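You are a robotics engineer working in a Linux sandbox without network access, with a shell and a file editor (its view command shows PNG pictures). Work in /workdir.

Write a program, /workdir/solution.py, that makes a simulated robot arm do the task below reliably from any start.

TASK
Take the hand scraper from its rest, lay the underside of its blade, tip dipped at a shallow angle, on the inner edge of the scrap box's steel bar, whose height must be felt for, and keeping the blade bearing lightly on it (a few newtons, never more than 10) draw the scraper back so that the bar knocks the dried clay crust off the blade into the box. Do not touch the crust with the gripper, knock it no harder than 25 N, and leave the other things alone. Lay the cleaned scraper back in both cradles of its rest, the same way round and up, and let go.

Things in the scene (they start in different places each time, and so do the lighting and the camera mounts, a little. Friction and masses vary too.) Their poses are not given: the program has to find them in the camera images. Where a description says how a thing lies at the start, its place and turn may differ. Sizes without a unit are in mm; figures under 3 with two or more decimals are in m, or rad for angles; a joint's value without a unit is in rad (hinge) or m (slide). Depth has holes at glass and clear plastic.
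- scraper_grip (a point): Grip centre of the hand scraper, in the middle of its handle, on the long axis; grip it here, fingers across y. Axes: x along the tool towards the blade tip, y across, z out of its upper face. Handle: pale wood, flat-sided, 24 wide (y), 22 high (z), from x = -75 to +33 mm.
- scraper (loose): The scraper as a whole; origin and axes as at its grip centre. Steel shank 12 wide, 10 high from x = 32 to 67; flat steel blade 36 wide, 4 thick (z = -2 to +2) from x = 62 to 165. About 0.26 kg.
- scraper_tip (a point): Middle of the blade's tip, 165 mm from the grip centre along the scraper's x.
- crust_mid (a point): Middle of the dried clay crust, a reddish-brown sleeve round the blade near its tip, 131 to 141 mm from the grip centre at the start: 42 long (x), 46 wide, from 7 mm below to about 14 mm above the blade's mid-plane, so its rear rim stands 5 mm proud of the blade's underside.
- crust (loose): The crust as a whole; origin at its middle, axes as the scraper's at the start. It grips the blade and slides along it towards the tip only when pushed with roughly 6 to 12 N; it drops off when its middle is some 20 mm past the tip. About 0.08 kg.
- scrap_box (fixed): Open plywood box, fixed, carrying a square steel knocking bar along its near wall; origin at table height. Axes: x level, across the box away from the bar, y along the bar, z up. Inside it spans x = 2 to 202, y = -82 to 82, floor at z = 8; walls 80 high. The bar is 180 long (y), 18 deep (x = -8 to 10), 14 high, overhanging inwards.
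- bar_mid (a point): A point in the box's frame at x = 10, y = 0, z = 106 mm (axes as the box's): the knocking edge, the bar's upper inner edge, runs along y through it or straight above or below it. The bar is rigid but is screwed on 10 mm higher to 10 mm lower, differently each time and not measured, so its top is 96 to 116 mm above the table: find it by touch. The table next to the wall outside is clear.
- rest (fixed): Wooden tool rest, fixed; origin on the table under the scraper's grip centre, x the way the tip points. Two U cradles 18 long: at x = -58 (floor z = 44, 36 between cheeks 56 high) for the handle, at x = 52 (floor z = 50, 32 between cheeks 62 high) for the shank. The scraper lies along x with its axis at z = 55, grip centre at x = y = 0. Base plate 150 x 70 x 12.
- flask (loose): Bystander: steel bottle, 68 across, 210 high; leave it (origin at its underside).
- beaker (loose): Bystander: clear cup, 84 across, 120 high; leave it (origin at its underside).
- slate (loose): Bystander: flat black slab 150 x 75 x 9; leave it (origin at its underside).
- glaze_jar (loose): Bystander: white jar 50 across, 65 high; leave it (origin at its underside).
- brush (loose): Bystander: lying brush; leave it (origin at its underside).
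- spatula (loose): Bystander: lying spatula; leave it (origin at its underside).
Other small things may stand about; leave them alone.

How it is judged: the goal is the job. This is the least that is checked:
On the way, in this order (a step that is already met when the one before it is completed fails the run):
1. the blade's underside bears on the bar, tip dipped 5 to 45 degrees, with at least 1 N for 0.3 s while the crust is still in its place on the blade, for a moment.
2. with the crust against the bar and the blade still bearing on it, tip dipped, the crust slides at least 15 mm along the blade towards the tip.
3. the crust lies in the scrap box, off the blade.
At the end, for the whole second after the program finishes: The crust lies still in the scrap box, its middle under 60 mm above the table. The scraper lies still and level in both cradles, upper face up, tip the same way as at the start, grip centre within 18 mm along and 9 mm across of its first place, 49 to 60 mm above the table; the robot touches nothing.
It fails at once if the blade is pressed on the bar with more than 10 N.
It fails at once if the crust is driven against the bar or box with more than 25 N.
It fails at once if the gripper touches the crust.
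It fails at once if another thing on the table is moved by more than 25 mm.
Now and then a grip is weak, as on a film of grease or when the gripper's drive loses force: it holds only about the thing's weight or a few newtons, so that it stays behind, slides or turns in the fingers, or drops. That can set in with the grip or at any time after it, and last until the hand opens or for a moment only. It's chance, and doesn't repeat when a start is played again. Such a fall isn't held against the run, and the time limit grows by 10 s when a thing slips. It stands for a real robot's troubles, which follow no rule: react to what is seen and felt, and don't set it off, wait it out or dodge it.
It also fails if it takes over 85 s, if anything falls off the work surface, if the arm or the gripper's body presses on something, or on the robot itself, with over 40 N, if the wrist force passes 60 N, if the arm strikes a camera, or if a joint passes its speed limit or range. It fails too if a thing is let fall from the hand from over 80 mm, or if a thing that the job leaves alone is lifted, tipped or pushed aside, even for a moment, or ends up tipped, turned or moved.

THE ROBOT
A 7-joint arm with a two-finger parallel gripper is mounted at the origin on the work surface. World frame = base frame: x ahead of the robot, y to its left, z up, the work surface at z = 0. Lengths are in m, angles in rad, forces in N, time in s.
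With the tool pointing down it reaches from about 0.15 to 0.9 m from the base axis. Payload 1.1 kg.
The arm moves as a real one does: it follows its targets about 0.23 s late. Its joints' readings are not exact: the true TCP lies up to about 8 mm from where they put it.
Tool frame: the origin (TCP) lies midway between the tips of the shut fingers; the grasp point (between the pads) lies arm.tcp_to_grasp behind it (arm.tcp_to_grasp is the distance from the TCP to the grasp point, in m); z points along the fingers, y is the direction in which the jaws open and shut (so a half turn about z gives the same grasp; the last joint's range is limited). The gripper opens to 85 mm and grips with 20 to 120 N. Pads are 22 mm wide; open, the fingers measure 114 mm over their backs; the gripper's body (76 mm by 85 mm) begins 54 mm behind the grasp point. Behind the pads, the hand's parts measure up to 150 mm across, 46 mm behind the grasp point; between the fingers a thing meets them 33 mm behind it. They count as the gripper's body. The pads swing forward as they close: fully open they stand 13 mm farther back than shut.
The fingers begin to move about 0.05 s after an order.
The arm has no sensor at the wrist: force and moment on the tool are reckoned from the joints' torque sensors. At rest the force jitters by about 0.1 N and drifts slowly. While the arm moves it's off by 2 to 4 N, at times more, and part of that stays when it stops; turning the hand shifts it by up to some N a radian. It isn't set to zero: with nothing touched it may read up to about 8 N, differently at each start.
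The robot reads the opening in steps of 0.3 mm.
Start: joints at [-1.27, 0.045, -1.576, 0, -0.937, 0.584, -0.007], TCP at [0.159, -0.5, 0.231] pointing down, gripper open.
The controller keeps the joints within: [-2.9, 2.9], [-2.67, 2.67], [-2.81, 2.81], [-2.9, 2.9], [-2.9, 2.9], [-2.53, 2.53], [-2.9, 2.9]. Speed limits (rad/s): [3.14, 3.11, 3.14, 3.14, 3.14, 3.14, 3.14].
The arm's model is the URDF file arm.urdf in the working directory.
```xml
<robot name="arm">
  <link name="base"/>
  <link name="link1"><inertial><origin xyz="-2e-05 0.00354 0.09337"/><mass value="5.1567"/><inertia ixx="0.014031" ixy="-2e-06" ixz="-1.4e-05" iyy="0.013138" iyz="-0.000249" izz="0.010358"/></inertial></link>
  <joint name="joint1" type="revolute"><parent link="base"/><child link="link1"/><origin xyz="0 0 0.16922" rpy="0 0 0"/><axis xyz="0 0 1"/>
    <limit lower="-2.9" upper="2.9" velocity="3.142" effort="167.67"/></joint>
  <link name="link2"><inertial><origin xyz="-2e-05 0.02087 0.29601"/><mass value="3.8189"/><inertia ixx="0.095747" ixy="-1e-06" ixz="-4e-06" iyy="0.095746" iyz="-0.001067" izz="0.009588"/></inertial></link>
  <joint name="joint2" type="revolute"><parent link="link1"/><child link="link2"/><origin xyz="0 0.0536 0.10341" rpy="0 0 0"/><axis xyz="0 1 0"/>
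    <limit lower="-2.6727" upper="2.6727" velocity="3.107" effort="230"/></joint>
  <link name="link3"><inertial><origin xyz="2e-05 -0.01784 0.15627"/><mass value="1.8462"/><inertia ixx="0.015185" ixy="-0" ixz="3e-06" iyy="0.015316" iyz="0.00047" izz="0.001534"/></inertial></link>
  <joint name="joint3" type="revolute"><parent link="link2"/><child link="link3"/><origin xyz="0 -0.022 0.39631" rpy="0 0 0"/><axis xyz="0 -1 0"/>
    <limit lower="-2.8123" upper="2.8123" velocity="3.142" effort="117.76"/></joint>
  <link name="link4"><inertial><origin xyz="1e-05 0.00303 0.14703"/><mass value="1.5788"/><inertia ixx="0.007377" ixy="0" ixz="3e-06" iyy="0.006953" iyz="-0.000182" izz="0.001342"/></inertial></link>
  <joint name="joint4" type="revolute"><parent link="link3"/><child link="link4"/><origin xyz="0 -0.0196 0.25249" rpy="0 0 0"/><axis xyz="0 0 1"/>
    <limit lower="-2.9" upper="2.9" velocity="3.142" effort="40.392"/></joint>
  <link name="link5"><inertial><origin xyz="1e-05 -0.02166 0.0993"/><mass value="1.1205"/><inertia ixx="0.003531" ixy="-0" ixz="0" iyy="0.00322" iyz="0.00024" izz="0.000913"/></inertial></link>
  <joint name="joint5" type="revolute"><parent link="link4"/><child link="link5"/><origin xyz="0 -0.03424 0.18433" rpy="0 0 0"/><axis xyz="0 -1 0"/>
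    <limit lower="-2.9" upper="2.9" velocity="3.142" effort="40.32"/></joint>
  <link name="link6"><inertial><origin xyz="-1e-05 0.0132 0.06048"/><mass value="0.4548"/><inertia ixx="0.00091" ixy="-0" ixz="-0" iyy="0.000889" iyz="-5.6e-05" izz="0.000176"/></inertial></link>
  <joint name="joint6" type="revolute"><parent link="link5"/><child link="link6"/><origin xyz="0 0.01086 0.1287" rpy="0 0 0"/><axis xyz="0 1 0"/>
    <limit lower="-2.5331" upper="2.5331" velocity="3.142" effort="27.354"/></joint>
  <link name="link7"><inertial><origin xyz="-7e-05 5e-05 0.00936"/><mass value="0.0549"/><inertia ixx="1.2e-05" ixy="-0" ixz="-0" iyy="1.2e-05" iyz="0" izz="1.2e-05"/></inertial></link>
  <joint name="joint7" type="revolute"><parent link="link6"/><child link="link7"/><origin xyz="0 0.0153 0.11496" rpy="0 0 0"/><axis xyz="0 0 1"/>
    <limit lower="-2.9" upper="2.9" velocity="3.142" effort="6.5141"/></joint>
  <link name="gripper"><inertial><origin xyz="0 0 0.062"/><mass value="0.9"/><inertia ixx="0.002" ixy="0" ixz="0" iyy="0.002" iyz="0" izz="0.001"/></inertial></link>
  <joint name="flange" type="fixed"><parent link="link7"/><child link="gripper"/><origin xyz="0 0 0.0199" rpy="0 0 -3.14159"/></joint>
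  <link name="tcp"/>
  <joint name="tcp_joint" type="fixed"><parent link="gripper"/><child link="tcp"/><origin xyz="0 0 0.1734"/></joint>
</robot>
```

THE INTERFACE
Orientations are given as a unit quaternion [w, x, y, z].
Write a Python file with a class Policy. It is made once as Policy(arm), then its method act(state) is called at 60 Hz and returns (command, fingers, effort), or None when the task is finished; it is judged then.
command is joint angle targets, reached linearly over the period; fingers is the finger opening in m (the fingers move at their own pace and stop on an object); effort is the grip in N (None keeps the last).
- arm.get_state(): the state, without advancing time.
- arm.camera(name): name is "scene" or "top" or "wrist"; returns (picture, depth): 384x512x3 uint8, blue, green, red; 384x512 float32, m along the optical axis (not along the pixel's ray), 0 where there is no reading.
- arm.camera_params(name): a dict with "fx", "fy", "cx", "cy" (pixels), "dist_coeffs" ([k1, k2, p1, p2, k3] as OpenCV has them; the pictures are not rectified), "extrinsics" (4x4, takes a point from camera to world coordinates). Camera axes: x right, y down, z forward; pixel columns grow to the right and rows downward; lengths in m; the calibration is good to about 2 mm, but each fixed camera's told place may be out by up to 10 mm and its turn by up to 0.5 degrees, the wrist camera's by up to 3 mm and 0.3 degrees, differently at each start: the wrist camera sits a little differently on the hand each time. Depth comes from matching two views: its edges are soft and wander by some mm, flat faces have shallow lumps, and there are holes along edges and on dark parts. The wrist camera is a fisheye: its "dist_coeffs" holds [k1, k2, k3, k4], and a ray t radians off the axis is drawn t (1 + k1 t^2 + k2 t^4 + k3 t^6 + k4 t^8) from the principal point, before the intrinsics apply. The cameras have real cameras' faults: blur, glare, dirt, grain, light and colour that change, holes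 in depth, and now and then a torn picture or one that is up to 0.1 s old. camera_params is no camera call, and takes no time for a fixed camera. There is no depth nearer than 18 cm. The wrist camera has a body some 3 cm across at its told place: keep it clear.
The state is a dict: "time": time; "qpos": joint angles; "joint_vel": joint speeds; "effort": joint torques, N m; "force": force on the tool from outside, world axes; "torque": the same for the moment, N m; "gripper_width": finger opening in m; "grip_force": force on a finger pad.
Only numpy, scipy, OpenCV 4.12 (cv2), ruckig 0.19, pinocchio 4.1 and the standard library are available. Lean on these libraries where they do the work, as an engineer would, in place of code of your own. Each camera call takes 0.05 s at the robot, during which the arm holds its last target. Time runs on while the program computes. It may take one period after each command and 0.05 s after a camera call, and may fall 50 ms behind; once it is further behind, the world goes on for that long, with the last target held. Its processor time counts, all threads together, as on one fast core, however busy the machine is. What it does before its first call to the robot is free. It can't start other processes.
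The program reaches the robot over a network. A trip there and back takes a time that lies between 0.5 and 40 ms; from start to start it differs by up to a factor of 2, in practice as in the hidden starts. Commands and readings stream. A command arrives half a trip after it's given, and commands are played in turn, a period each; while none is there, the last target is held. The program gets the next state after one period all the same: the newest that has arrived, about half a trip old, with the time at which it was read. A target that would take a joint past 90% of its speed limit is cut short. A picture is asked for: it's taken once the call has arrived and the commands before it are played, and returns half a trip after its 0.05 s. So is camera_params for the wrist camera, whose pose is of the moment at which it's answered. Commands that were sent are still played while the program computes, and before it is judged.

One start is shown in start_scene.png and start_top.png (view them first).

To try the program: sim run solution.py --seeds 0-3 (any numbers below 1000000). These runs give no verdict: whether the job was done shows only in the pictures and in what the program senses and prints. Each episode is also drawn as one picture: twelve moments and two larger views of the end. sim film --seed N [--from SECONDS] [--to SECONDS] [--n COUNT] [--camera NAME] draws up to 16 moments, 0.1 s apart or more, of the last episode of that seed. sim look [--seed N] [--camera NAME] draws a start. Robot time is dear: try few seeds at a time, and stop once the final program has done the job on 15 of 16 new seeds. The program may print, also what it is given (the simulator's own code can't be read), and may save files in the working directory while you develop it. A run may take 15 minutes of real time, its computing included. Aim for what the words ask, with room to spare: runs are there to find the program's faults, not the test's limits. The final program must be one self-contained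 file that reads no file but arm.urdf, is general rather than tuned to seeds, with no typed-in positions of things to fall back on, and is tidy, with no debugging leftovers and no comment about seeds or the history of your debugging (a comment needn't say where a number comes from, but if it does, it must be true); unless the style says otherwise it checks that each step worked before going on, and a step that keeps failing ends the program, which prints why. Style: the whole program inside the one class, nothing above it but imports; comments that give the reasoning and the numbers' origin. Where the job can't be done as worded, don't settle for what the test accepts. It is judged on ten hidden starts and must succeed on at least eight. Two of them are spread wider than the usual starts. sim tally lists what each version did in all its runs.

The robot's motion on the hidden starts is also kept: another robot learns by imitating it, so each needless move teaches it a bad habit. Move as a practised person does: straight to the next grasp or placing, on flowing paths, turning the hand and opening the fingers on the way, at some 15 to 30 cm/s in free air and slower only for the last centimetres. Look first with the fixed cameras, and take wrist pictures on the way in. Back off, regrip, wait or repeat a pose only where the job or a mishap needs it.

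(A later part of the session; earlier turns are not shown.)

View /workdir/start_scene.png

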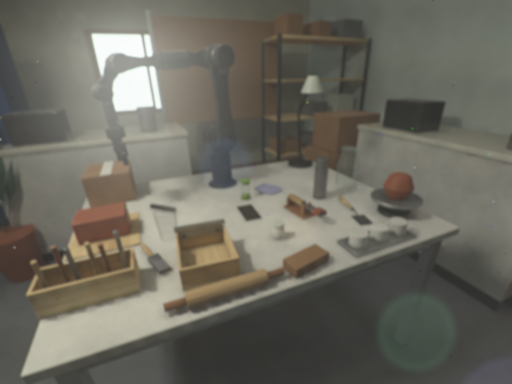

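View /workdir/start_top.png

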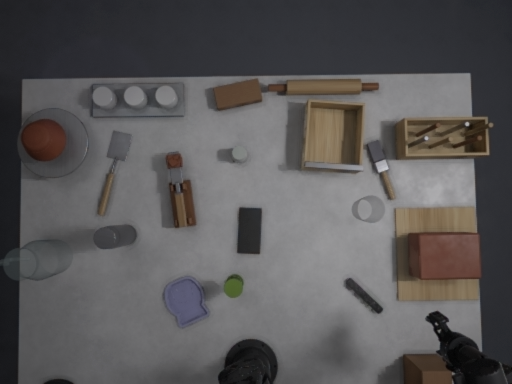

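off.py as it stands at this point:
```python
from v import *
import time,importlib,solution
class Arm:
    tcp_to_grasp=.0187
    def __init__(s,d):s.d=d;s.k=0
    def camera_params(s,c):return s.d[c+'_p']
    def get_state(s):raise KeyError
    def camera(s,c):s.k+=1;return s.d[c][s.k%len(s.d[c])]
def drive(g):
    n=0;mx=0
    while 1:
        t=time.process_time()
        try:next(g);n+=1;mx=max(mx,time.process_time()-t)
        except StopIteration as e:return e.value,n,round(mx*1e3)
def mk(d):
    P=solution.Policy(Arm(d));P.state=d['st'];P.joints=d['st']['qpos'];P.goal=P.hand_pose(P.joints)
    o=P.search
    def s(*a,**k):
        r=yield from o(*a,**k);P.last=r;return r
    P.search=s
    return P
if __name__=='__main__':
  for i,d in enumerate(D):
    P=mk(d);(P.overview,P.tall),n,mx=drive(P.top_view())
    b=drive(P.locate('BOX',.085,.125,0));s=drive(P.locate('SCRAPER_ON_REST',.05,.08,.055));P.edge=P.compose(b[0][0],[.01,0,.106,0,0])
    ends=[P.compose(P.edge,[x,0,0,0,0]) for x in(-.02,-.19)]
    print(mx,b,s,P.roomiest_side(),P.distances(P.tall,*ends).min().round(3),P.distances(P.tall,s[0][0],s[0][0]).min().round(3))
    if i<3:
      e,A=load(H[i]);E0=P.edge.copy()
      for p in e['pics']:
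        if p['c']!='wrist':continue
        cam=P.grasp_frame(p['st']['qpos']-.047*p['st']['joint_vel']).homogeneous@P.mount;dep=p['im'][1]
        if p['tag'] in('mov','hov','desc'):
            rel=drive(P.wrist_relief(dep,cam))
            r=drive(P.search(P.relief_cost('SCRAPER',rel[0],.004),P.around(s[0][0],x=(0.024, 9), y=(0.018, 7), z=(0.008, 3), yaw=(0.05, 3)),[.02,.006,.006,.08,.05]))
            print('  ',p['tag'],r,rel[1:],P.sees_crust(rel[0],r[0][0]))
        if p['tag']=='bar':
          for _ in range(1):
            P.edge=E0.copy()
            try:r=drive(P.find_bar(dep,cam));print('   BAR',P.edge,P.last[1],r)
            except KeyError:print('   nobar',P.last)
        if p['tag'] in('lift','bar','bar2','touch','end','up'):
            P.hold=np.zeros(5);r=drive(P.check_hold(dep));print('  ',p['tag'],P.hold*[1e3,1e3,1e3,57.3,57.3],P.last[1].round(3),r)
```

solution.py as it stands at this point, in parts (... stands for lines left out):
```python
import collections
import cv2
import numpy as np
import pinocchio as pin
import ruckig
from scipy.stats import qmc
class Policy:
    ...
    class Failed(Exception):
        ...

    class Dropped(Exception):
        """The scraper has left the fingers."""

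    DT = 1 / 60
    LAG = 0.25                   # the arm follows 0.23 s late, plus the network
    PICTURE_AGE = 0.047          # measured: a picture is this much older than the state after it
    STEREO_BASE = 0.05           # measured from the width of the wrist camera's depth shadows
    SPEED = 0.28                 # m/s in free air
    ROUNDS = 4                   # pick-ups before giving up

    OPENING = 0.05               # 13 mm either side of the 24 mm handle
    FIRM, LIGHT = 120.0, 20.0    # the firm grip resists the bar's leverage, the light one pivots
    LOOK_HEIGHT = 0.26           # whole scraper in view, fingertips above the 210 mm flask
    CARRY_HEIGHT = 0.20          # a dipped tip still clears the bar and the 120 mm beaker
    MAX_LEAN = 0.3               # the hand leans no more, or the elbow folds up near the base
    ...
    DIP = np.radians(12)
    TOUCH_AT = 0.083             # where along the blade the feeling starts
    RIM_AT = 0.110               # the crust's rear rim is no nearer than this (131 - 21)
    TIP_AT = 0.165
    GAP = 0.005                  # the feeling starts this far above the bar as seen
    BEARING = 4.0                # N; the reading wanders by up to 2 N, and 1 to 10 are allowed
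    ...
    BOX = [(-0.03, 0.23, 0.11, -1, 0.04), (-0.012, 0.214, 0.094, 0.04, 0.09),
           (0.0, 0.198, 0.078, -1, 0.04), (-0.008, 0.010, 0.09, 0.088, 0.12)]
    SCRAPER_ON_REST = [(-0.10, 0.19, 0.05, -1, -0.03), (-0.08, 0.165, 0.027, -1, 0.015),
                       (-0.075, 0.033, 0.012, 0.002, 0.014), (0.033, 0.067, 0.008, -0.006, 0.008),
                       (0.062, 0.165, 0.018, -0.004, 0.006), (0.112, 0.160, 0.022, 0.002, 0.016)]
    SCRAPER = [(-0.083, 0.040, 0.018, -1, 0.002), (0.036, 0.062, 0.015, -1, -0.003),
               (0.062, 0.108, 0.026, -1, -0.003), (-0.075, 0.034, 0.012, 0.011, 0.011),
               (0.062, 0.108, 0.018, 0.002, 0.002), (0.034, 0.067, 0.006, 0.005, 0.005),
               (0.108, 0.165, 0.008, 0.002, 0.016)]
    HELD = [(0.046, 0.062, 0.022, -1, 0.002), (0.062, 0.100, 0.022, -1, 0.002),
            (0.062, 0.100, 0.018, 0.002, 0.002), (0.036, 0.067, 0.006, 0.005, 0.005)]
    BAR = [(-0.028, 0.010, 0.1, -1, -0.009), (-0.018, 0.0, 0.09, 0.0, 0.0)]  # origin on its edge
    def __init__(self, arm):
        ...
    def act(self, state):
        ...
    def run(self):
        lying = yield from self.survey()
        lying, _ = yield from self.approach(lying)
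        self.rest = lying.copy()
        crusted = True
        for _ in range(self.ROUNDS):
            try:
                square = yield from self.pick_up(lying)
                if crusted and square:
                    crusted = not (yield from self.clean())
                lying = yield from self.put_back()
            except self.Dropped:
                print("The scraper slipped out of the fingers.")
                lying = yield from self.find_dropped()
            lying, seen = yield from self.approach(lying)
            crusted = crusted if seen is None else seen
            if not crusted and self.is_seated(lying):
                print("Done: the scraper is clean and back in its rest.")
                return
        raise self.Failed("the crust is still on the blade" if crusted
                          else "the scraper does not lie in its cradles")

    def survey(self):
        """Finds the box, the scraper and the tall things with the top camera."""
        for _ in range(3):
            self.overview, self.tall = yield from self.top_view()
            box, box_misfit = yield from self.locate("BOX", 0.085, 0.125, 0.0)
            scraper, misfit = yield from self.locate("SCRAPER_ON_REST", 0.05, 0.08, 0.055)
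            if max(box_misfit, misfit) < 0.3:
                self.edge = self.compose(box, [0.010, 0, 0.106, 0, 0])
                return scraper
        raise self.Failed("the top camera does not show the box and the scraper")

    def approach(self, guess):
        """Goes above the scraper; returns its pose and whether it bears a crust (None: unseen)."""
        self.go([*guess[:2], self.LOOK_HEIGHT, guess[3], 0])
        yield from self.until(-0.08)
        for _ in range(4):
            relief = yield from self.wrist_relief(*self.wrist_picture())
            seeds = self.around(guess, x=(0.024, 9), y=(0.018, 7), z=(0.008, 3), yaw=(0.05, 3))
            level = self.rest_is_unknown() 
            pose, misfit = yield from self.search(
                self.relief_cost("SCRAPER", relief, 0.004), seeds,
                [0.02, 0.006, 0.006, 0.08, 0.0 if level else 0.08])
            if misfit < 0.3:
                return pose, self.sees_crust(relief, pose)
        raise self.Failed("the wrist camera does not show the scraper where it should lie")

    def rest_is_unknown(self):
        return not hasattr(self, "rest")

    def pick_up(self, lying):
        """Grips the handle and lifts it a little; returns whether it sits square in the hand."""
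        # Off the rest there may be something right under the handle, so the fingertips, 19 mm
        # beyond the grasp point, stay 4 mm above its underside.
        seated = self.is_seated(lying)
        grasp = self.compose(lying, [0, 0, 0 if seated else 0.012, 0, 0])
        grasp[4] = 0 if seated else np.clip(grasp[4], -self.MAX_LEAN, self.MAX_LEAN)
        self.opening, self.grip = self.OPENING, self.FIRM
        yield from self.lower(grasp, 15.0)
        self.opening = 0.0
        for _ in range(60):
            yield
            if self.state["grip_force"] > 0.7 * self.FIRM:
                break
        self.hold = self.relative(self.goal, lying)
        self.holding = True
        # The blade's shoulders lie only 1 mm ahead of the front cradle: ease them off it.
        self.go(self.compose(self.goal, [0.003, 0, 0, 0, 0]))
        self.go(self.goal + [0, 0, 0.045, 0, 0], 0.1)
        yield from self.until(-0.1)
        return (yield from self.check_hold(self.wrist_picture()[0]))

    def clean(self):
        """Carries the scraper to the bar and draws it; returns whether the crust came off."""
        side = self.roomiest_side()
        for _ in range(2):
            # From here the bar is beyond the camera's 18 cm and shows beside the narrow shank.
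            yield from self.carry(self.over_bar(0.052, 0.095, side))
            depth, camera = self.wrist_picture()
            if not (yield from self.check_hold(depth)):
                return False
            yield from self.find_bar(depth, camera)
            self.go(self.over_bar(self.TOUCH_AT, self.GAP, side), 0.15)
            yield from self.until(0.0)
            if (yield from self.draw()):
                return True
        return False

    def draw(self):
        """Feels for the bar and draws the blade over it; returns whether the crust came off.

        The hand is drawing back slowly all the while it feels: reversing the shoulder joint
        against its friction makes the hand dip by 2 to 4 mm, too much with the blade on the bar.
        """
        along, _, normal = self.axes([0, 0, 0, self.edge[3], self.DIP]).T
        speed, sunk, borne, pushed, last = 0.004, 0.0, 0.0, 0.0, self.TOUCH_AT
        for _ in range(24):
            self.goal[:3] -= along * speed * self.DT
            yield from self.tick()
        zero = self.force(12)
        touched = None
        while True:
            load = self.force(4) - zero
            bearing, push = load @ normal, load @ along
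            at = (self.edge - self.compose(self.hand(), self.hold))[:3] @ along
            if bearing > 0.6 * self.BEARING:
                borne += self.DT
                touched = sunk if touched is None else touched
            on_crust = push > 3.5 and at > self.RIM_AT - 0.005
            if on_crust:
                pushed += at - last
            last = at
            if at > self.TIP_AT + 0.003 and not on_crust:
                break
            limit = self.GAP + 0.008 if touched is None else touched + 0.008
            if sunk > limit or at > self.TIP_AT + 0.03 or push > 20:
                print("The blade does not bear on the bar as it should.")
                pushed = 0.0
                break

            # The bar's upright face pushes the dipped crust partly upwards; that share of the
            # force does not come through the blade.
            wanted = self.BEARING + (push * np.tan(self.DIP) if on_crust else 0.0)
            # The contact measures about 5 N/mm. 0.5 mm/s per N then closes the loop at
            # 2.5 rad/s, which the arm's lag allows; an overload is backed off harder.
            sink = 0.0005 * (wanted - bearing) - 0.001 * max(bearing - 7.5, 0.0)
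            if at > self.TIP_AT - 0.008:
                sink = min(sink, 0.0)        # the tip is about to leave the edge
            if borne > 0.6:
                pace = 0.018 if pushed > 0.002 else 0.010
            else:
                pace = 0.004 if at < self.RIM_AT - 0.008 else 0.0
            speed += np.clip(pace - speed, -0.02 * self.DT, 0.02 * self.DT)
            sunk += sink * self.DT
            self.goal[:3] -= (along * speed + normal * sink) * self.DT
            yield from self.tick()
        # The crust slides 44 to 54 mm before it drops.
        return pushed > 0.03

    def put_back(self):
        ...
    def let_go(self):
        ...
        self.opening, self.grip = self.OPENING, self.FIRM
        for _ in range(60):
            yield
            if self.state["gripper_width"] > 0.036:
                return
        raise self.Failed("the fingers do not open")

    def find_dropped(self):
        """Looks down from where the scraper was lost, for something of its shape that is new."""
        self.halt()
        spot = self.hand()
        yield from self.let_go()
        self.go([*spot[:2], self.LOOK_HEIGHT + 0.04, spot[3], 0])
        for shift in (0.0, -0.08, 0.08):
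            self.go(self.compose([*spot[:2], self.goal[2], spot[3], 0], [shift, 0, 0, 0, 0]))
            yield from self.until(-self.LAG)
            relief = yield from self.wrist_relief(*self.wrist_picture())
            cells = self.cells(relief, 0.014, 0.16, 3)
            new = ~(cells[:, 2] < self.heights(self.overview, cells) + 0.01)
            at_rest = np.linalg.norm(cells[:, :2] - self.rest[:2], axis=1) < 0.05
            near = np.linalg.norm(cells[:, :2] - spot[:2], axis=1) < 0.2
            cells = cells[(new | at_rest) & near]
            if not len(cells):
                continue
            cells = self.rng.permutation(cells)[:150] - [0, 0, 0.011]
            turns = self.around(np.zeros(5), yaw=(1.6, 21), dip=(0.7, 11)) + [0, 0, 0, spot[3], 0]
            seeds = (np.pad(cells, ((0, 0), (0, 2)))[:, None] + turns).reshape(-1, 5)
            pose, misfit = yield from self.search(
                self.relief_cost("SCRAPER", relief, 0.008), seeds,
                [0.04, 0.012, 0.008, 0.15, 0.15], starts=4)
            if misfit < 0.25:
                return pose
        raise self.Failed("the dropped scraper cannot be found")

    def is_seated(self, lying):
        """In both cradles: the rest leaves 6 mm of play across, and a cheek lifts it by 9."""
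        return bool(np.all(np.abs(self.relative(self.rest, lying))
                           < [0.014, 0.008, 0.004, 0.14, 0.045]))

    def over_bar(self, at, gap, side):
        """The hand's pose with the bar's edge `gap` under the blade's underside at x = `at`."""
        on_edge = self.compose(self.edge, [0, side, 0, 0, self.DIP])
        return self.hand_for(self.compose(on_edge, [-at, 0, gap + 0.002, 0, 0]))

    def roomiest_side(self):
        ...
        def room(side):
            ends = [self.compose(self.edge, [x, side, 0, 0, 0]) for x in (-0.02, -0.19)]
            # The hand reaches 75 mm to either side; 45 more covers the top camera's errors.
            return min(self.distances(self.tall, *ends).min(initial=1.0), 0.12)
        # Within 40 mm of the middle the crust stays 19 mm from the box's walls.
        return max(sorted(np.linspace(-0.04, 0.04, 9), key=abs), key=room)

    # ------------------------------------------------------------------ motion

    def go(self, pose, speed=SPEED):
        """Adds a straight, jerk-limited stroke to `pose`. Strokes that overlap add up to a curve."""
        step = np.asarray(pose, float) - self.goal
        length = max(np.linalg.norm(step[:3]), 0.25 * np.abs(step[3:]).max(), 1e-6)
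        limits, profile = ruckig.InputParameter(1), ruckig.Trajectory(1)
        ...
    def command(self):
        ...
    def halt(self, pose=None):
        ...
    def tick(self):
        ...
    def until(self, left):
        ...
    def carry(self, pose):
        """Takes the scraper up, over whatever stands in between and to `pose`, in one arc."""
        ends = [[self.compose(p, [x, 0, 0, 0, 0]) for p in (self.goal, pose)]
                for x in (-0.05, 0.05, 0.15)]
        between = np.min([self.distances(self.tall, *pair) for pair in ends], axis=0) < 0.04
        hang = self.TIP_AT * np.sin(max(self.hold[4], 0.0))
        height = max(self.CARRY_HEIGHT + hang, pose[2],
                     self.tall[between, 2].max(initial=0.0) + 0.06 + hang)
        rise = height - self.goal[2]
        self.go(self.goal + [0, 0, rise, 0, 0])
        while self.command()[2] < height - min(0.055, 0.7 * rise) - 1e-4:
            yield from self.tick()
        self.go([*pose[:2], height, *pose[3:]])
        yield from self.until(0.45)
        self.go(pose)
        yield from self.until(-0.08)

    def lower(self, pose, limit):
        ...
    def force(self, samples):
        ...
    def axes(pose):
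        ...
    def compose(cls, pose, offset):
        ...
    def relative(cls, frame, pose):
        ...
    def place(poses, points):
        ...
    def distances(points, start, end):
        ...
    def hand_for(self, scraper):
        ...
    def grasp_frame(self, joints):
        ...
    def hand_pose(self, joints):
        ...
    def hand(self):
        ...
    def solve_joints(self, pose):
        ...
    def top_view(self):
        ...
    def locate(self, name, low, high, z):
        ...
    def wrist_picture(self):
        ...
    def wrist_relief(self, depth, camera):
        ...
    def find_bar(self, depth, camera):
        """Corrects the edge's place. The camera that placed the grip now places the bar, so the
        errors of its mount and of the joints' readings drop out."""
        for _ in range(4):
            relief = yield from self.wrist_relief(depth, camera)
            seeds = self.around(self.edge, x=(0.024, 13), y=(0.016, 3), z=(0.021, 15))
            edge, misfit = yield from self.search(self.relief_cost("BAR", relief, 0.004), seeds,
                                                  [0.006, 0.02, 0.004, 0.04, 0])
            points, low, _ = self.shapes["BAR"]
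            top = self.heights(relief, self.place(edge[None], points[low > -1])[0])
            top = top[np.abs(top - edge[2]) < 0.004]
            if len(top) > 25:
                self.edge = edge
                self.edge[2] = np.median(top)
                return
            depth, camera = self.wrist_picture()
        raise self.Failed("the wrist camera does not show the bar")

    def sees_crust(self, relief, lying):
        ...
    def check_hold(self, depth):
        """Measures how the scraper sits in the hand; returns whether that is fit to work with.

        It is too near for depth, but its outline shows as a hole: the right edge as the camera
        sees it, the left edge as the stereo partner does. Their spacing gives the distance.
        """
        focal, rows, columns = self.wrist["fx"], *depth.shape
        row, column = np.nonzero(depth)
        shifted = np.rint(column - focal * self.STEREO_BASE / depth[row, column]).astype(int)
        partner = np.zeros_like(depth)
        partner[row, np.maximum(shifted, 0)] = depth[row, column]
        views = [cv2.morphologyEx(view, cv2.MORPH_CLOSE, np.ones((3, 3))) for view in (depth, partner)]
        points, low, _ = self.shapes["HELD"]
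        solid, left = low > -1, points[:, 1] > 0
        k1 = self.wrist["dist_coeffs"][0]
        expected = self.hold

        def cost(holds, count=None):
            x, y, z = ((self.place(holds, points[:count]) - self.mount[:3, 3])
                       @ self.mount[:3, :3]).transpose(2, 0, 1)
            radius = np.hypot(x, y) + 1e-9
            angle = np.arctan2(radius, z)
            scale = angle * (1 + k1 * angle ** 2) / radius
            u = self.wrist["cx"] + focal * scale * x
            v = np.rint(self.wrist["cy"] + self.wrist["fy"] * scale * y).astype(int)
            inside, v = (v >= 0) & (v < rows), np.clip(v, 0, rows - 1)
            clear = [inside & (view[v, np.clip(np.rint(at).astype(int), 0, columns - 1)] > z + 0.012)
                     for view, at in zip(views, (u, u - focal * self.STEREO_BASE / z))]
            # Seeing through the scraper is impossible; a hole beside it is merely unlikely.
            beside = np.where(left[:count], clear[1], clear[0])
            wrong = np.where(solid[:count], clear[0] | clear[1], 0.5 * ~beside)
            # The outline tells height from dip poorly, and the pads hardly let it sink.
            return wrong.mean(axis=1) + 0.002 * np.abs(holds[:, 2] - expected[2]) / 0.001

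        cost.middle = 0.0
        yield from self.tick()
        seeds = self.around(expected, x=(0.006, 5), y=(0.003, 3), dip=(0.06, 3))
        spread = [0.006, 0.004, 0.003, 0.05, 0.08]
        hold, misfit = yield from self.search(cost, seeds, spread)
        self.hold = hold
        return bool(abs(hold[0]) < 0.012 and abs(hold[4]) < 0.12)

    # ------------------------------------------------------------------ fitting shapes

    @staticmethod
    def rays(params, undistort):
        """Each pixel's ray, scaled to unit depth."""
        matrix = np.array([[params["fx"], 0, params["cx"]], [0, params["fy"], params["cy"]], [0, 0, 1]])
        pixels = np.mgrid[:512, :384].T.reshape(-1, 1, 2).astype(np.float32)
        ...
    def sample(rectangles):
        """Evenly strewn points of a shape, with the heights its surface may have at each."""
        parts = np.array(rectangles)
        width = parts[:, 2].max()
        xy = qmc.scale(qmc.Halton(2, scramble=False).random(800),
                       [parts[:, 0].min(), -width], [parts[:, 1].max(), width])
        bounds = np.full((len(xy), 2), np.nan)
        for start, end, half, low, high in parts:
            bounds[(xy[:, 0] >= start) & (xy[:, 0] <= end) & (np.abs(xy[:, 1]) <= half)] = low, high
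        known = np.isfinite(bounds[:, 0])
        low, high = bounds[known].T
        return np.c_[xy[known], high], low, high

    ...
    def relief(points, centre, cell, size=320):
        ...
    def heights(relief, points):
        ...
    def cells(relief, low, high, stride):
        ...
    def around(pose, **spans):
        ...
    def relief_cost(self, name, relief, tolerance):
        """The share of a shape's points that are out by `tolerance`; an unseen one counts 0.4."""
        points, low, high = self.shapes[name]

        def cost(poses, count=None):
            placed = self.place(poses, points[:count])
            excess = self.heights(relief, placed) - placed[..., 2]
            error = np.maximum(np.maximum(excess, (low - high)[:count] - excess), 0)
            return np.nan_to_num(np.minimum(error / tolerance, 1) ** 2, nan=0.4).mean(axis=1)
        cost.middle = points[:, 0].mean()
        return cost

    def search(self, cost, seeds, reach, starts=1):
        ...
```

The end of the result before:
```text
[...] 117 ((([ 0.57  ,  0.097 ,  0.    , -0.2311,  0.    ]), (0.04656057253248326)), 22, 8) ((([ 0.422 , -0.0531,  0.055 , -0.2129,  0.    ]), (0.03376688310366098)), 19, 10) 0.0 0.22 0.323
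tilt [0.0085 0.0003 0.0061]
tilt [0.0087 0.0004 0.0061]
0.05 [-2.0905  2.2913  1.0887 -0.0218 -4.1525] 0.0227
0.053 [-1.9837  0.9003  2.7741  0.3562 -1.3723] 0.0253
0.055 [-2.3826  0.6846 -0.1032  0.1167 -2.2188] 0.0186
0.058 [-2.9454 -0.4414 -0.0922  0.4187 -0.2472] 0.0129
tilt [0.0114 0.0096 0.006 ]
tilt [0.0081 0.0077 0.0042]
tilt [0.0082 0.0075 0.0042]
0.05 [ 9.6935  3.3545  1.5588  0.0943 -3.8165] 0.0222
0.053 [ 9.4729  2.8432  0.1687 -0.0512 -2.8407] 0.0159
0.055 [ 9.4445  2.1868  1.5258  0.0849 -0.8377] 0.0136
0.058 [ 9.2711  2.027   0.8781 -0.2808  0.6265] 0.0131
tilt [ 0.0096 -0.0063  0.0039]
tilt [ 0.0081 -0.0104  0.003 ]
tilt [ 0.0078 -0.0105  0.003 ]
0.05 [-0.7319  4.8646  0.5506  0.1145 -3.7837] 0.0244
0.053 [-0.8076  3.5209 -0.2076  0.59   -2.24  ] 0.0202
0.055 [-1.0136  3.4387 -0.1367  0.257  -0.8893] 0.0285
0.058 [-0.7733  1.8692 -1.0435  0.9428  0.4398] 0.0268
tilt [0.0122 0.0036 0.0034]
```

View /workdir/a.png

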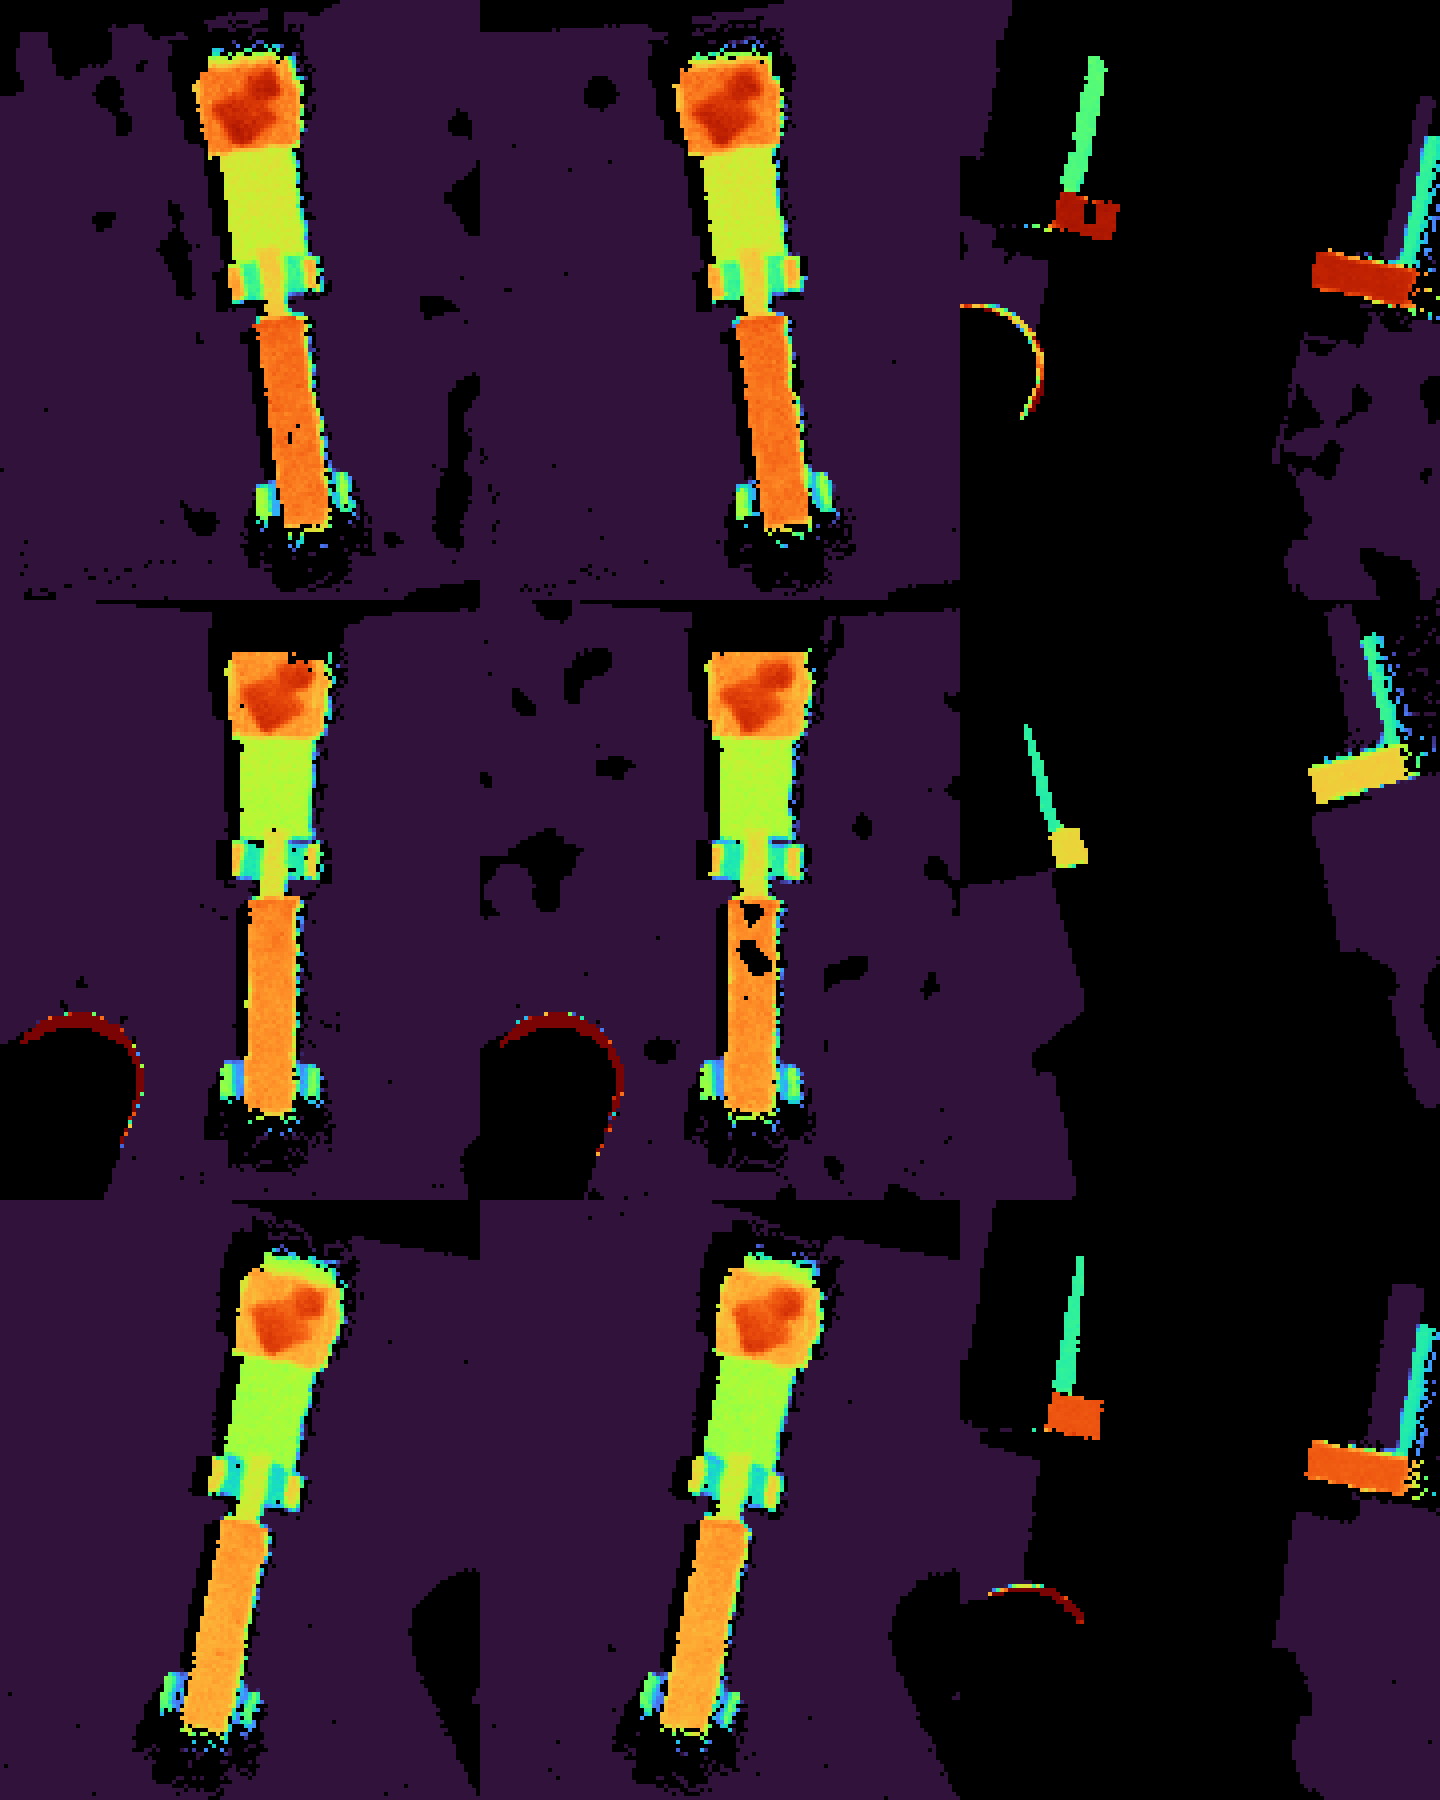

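```bash
cd /workdir; cat > ed.py <<'E'
def edit(pairs,fn='solution.py'):
    s=open(fn).read()
    for a,b in pairs:
        if isinstance(a,tuple):
            i=s.index(a[0]);j=s.index(a[1],i);s=s[:i]+b+s[j:]
        else:
            assert s.count(a)==1,(s.count(a),a);s=s.replace(a,b)
    open(fn,'w').write(s)
E
python3 - <<'E'
from ed import edit
edit([
("STEREO_BASE = 0.05           #","STEREO_BASE = 0.057          #"),
("            level = self.rest_is_unknown() \n",""),
("0.0 if level else 0.08","0.08"),
(("    def rest_is_unknown","    def pick_up"),""),
("random(800)","random(1500)"),
('''"""The share of a shape's points that are out by `tolerance`; an unseen one counts 0.4."""
        points, low, high = self.shapes[name]
''','''"""The share of a shape's points that are out by `tolerance`. Unseen, a point on the thing
        counts 0.4, and one on the ground beside it, which is often in its shadow, nothing."""
        points, low, high = self.shapes[name]
        unseen = np.where(low > -1, 0.4, 0.0)
'''),
("            return np.nan_to_num(np.minimum(error / tolerance, 1) ** 2, nan=0.4).mean(axis=1)\n",
 "            error = np.minimum(error / tolerance, 1) ** 2\n            return np.where(np.isnan(error), unseen[:count], error).mean(axis=1)\n"),
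("            if misfit < 0.3:\n                return pose, self","            if misfit < 0.18:\n                return pose, self"),
("if misfit < 0.25:","if misfit < 0.15:"),
("misfit) < 0.3:","misfit) < 0.12:"),
("len(top) > 25","len(top) > 50"),
("/ 0.002))","/ 0.001))"),
("        side = self.roomiest_side()\n","        stance = self.roomiest_stance()\n"),
("0.095, side)","0.095, stance)"),("self.GAP, side)","self.GAP, stance)"),
("self.draw())","self.draw(stance))"),("def draw(self)","def draw(self, stance)"),
("        along, _, normal = self.axes([0, 0, 0, self.edge[3], self.DIP]).T\n","        contact = self.contact(stance)\n        along, _, normal = self.axes(contact).T\n"),
("at = (self.edge - self","at = (contact - self"),
(("    def over_bar","    # ------------------------------------------------------------------ motion"),'''    def contact(self, stance):
        """The point of the edge that is used, turned and dipped as the blade lies on it."""
        side, skew = stance
        return self.compose(self.edge, [0, side, 0, skew, self.DIP])

    def over_bar(self, at, gap, stance):
        """The hand's pose with the bar's edge `gap` under the blade's underside at x = `at`."""
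        return self.hand_for(self.compose(self.contact(stance), [-at, 0, gap + 0.002, 0, 0]))

    def roomiest_stance(self):
        """The least shift along the bar, then the least skew, that keeps the hand off tall things."""
        def room(stance):
            ends = [self.compose(self.contact(stance), [x, 0, 0, 0, 0]) for x in (-0.03, -0.17)]
            # The hand reaches up to 75 mm to either side; 25 more cover the top camera's errors.
            return min(self.distances(self.tall, *ends).min(initial=1.0), 0.1)
        # Within 40 mm of the middle the crust stays 19 mm from the box's walls.
        return max([(side, skew) for skew in (0.0, 0.08, -0.08, 0.16, -0.16)
                    for side in sorted(np.linspace(-0.04, 0.04, 9), key=abs)], key=room)

'''),
("axis=0) < 0.04\n","axis=0) < 0.06\n"),
("0.002 * np.abs(holds[:, 2] - expected[2]) / 0.001","1.5 * np.abs(holds[:, 2] - expected[2])"),
(("        seeds = self.around(expected","    # ------------------------------------------------------------------ fitting"),'''        reach = [0.006, 0.004, 0.003, 0.05, 0.08]
        seeds = self.around(expected, x=(0.006, 5), y=(0.003, 3), dip=(0.06, 3))
        hold, misfit = yield from self.search(cost, seeds, reach)
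        if misfit > 0.045:
            seeds = self.around(np.array([0.01, hold[1], expected[2], 0, 0.15]),
                                x=(0.048, 25), dip=(0.9, 31))
            far, far_misfit = yield from self.search(cost, seeds, reach, starts=2)
            if far_misfit < misfit - 0.02:
                hold = far
        # Across, the fingers centre it. A change under 3 mm in the blade's height is noise.
        rise = (self.compose(hold, [0.08, 0, 0, 0, 0]) - self.compose(expected, [0.08, 0, 0, 0, 0]))[2]
        z, dip = (hold if abs(rise) > 0.003 else expected)[[2, 4]]
        self.hold = np.array([hold[0], 0, z, 0, dip])
        square = abs(hold[0]) < 0.012 and abs(dip) < 0.12
        if not square:
            print("The scraper sits askew in the hand.")
        return square

'''),
])
E
sed -i 's/P.roomiest_side()/P.roomiest_stance()/' off.py
OMP_NUM_THREADS=1 python3 off.py | sed 's/np.float64//g;s/array//g'
cat > wrap.txt <<'E'

import pickle, hashlib
np.set_printoptions(precision=4,suppress=True,linewidth=200)
Base=Policy
class Policy(Base):
    def __init__(s,arm):
        s.log=[];s.pics=[];s.ph='';s.fits=[];s.info={};s.t0={}
        super().__init__(arm)
    def act(s,st):
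        try: r=Base.act(s,st)
        except Exception:
            import traceback;traceback.print_exc();r=None
        if r is None:
            h=hashlib.md5(np.asarray(s.arm.camera_params('top')['extrinsics']).tobytes()).hexdigest()[:6];print('id',h)
            pickle.dump(dict(log=s.log,pics=s.pics,info=s.info,mount=s.mount,wrist=s.wrist,overview=s.overview,tall=s.tall,rest=getattr(s,'rest',0)),open(f'data/r_{h}.pkl','wb'));return None
        r=s.tamper(r)
        s.log.append(dict(st,cmd=s.command(),qc=r[0],ph=s.ph,op=r[1]))
        return r
    def tamper(s,r): return r
    def wrist_picture(s):
        r=Base.wrist_picture(s);s.pics.append((s.state['time'],s.ph,r));return r
    def search(s,*a,**k):
        r=yield from Base.search(s,*a,**k);s.fit=r;return r
def _w(n):
    def f(s,*a,**k):
        old=s.ph;s.ph=n;s.t0[n]=s.state['time']
        if n=='draw':s.info.setdefault('draws',[]).append((len(s.log),s.contact(a[0]),s.hold.copy(),a[0]))
        r=yield from getattr(Base,n)(s,*a,**k)
        if n in('approach','check_hold','find_bar','draw','find_dropped','locate'):
            print('%.1f'%s.state['time'],n,r if n!='locate' else '',s.hold*[1e3,1e3,1e3,57.3,57.3] if n=='check_hold' else s.edge if n=='find_bar' else '',s.fit[0]*[1e3,1e3,1e3,57.3,57.3] if n=='check_hold' else '','%.3f'%s.fit[1])
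        s.ph=old;return r
    setattr(Policy,n,f)
for _n in 'locate approach pick_up clean draw put_back let_go find_dropped carry lower find_bar check_hold'.split():_w(_n)
E
cat solution.py wrap.txt > dev.py; sim run dev.py --seeds 0-2
```

```text
316 ((([ 0.508 ,  0.2817,  0.    , -0.2514,  0.    ]), (0.03848370165917283)), 23, 18) ((([ 0.4641, -0.0965,  0.055 ,  0.1292,  0.    ]), (0.029490946583563223)), 20, 18) ((-0.03), 0.0) 0.078 0.364
   mov ((([ 0.4585, -0.0843,  0.0603,  0.2195, -0.0089]), (0.20370027813053354)), 5, 19) (2, 30) True
   mov ((([ 0.4599, -0.0944,  0.06  ,  0.1461, -0.0116]), (0.06879217005939689)), 5, 20) (2, 15) True
   hov ((([ 0.46  , -0.0953,  0.0598,  0.1463, -0.0108]), (0.05618976958623151)), 5, 19) (2, 8) True
   hov ((([ 0.4595, -0.0956,  0.0597,  0.135 , -0.0118]), (0.05291537028751761)), 5, 19) (2, 11) True
   desc ((([ 0.4592, -0.0955,  0.0585,  0.1464, -0.0141]), (0.06332246717904001)), 5, 19) (2, 8) True
   desc ((([ 0.4614, -0.0954,  0.0601,  0.1449, -0.0122]), (0.053205416580228176)), 5, 20) (2, 8) True
   lift [-2.9904  0.      0.      0.      0.    ] 0.016 (np.True_, 6, 53)
   BAR [ 0.5073  0.281   0.1193 -0.2266  0.    ] 0.1331531767821372 (None, 7, 23)
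   bar [-2.3966  0.      0.      0.      0.    ] 0.035 (np.True_, 6, 52)
   bar2 [-2.6874  0.      0.      0.      0.    ] 0.051 (np.True_, 15, 55)
   touch [-2.7621  0.      0.      0.      0.    ] 0.05 (np.True_, 15, 55)
   end [-2.2785  0.      0.      0.      0.    ] 0.034 (np.True_, 6, 54)
   up [-2.249  0.     0.     0.     0.   ] 0.023 (np.True_, 6, 53)
189 ((([ 0.5876, -0.272 ,  0.    ,  0.1872,  0.    ]), (0.0394882535678347)), 21, 16) ((([ 0.458 ,  0.3136,  0.055 , -0.049 ,  0.    ]), (0.03225202453061429)), 21, 21) ((0.0), 0.0) 0.22 0.083
   mov ((([ 0.4967,  0.3461,  0.069 , -0.0189,  0.013 ]), (0.266720887663751)), 5, 20) (2, 9) None
   mov ((([ 0.4659,  0.3399,  0.0618, -0.1975,  0.0182]), (0.27627435310139187)), 5, 19) (2, 9) True
   hov ((([ 0.4685,  0.3121,  0.0584, -0.023 , -0.0103]), (0.05756566197905263)), 5, 19) (2, 9) True
   hov ((([ 0.4686,  0.312 ,  0.0583, -0.0291, -0.0081]), (0.07428056180093971)), 5, 19) (2, 8) True
   desc ((([ 0.4682,  0.3116,  0.0573, -0.0198, -0.012 ]), (0.07072082100171437)), 5, 20) (2, 9) True
   desc ((([ 0.4676,  0.3121,  0.0589, -0.0226, -0.01  ]), (0.06686163881649615)), 5, 20) (2, 8) True
   lift [9.3975 0.     0.     0.     0.    ] 0.013 (np.True_, 6, 58)
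   BAR [ 0.6142 -0.3091  0.1011  0.2095  0.    ] 0.15017278561637712 (None, 7, 23)
   bar [9.0117 0.     0.     0.     0.    ] 0.011 (np.True_, 6, 52)
   bar2 [9.2815 0.     0.     0.     0.    ] 0.032 (np.True_, 6, 52)
   touch [9.405 0.    0.    0.    0.   ] 0.05 (np.True_, 15, 54)
   end [ 9.2447  0.      0.4762  0.     -3.4777] 0.015 (np.True_, 6, 53)
   up [ 9.1773  0.      1.6423  0.     -2.0703] 0.028 (np.True_, 6, 54)
192 ((([ 0.5335,  0.2875,  0.    , -0.2194,  0.    ]), (0.037728869405910186)), 21, 19) ((([ 0.4486, -0.2996,  0.055 , -0.2437,  0.    ]), (0.03664711151035425)), 20, 19) ((-0.04), 0.16) 0.045 0.25
   mov ((([ 0.448 , -0.2944,  0.0571, -0.1897, -0.0092]), (0.13498862068835077)), 5, 14) (2, 6) True
   mov ((([ 0.4498, -0.2971,  0.0572, -0.1984, -0.0113]), (0.06320719437770739)), 5, 18) (2, 6) True
   hov ((([ 0.4488, -0.2986,  0.0572, -0.2069, -0.0116]), (0.05303358903564631)), 5, 14) (2, 6) True
   hov ((([ 0.4487, -0.2985,  0.0572, -0.2024, -0.0124]), (0.05897970982871325)), 5, 15) (2, 7) True
   desc ((([ 0.4474, -0.2983,  0.0573, -0.1965, -0.0134]), (0.047360856126045466)), 5, 15) (2, 6) True
   desc ((([ 0.4488, -0.2983,  0.0577, -0.2028, -0.0135]), (0.059298339624749556)), 5, 14) (2, 10) True
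   lift [-0.587  0.     0.     0.     0.   ] 0.03 (np.True_, 6, 37)
   BAR [ 0.5363  0.2879  0.1122 -0.1895  0.    ] 0.12414641147028449 (None, 7, 17)
   bar [-0.9118  0.      0.      0.      0.    ] 0.027 (np.True_, 6, 43)
   bar2 [-1.2749  0.      0.      0.      0.    ] 0.049 (np.True_, 15, 41)
   touch [-0.8469  0.      0.      0.      0.    ] 0.048 (np.True_, 15, 38)
   end [-0.537  0.     0.     0.     0.   ] 0.026 (np.True_, 6, 37)
   up [-0.2963  0.      0.      0.      0.    ] 0.054 (np.True_, 15, 37)
127 ((([ 0.5593, -0.2531,  0.    ,  0.02  ,  0.    ]), (0.04374198688175342)), 22, 13) ((([ 0.5022,  0.1829,  0.055 , -0.1652,  0.    ]), (0.030881320255638323)), 21, 12) ((0.0), 0.0) 0.207 0.156
132 ((([ 0.5462,  0.1678,  0.    , -0.2105,  0.    ]), (0.040069888543405596)), 23, 14) ((([ 0.5476, -0.1295,  0.055 , -0.1608,  0.    ]), (0.04647544128202254)), 20, 18) ((0.0), 0.0) 0.17 0.421
135 ((([ 0.5875, -0.2435,  0.    , -0.093 ,  0.    ]), (0.04172116205613172)), 21, 15) ((([ 0.4535,  0.3287,  0.055 , -0.2236,  0.    ]), (0.019588964631568846)), 20, 15) ((0.0), 0.0) 0.25 0.087
125 ((([ 0.4271,  0.2451,  0.    , -0.0623,  0.    ]), (0.049619847231904636)), 23, 12) ((([ 0.5041, -0.1234,  0.055 , -0.0735,  0.    ]), (0.03115244257966516)), 20, 12) ((0.0), 0.0) 0.123 0.407
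122 ((([ 0.4761, -0.2646,  0.    , -0.1436,  0.    ]), (0.03539420812897856)), 22, 13) ((([0.5749, 0.1195, 0.055 , 0.1806, 0.    ]), (0.021244840457503678)), 21, 12) ((0.0), 0.0) 0.18 0.328
132 ((([0.5482, 0.2568, 0.    , 0.1369, 0.    ]), (0.04272005213745054)), 22, 14) ((([ 0.4531, -0.233 ,  0.055 , -0.0619,  0.    ]), (0.04011788469756657)), 21, 18) ((0.0), 0.0) 0.125 0.301
134 ((([ 0.4415, -0.2484,  0.    ,  0.1434,  0.    ]), (0.044816472309360145)), 22, 16) ((([0.5148, 0.2478, 0.055 , 0.2438, 0.    ]), (0.03280835082126661)), 19, 14) ((0.0), 0.0) 0.098 0.132
120 ((([ 0.5933,  0.1028,  0.    , -0.1727,  0.    ]), (0.039218553997048634)), 23, 13) ((([ 0.4833, -0.1416,  0.055 ,  0.1782,  0.    ]), (0.03274277533018037)), 21, 12) ((0.0), 0.0) 0.214 0.363
112 ((([ 0.5714,  0.0988,  0.    , -0.2418,  0.    ]), (0.04342200265454426)), 22, 12) ((([ 0.4224, -0.0531,  0.055 , -0.2061,  0.    ]), (0.031024760421931925)), 19, 14) ((0.0), 0.0) 0.216 0.323
seed 0: ran (11.79 s)
  peaks (forces smoothed over 0.04 s; joint_speed as a share of its limit): {'wrist_N': 27.05, 'joint_speed': 0.26}
  printed:
    0.7 locate    0.039
    1.0 locate    0.029
    3.7 approach (array([ 0.4619, -0.0941,  0.0599,  0.1372, -0.0101]), True)   0.063
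    7.0 check_hold True [-2.4529  0.     -2.5577  0.      0.6389] [-2.8233 -1.1434 -0.9862  0.0041  2.0036] 0.057
    9.6 check_hold True [-2.0017  0.     -2.5577  0.      0.6389] [-2.0017 -1.3805 -2.6924 -0.0751  1.0995] 0.016
    Stopped: the wrist camera does not show the bar
    id b2f71e
seed 1: ran (30.53 s)
  peaks (forces smoothed over 0.04 s; joint_speed as a share of its limit): {'wrist_N': 26.07, 'joint_speed': 0.27}
  printed:
    0.7 locate    0.040
    1.0 locate    0.034
    4.9 approach (array([ 0.4688,  0.3125,  0.0584, -0.017 , -0.0098]), True)   0.059
    8.3 check_hold True [-0.3483  0.     -1.1344  0.      0.7819] [-0.3168  0.2489  0.008  -0.122   1.5464] 0.042
    11.7 check_hold True [-0.9613  0.     -1.1344  0.      0.7819] [-0.9613  0.3538 -1.7067 -0.073   0.7282] 0.018
    11.8 find_bar None [ 0.6014 -0.2743  0.1003  0.223   0.    ]  0.145
    22.4 draw True   0.145
    26.0 check_hold True [-0.7138  0.     -1.1344  0.      0.7819] [-0.7138  1.7252 -0.6733  0.0585  0.3819] 0.013
    29.2 approach (array([ 0.4737,  0.3165,  0.0593,  0.0049, -0.0085]), False)   0.068
    Done: the scraper is clean and back in its rest.
    id 546fac
seed 2: ran (41.31 s)
  peaks (forces smoothed over 0.04 s; joint_speed as a share of its limit): {'wrist_N': 27.55, 'joint_speed': 0.22}
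  printed:
    0.7 locate    0.038
    1.0 locate    0.037
    3.1 approach (array([ 0.4488, -0.2981,  0.0571, -0.2005, -0.0123]), True)   0.056
    6.3 check_hold True [-0.3544  0.      0.      0.     -0.7023] [-0.3544 -0.3515  0.6929 -0.2517  1.6262] 0.033
    9.6 check_hold True [-0.431   0.      0.7024  0.      2.2755] [-0.431  -0.4622  0.7024 -0.053   2.2755] 0.015
    9.7 find_bar None [ 0.5334  0.2881  0.1122 -0.1767  0.    ]  0.155
    The blade does not bear on the bar as it should.
    19.3 draw False   0.155
    20.9 check_hold True [-0.3641  0.      0.7024  0.      2.2755] [-0.3641 -0.7016  0.5309 -0.0144  2.0418] 0.021
    21.1 find_bar None [ 0.5362  0.2869  0.1123 -0.1707  0.    ]  0.134
    The blade does not bear on the bar as it should.
    32.9 draw False   0.134
    36.3 check_hold True [-0.4341  0.      0.7024  0.      2.2755] [-0.4341 -0.9525  1.8444  0.3433  3.5818] 0.018
    Stopped: the wrist camera does not show the scraper where it should lie
    id 689156
seed 0 drawn, picture: /workdir/pics/film_18_0.png
seed 1 drawn, picture: /workdir/pics/film_18_1.png
seed 2 drawn, picture: /workdir/pics/film_18_2.png
3 run
```

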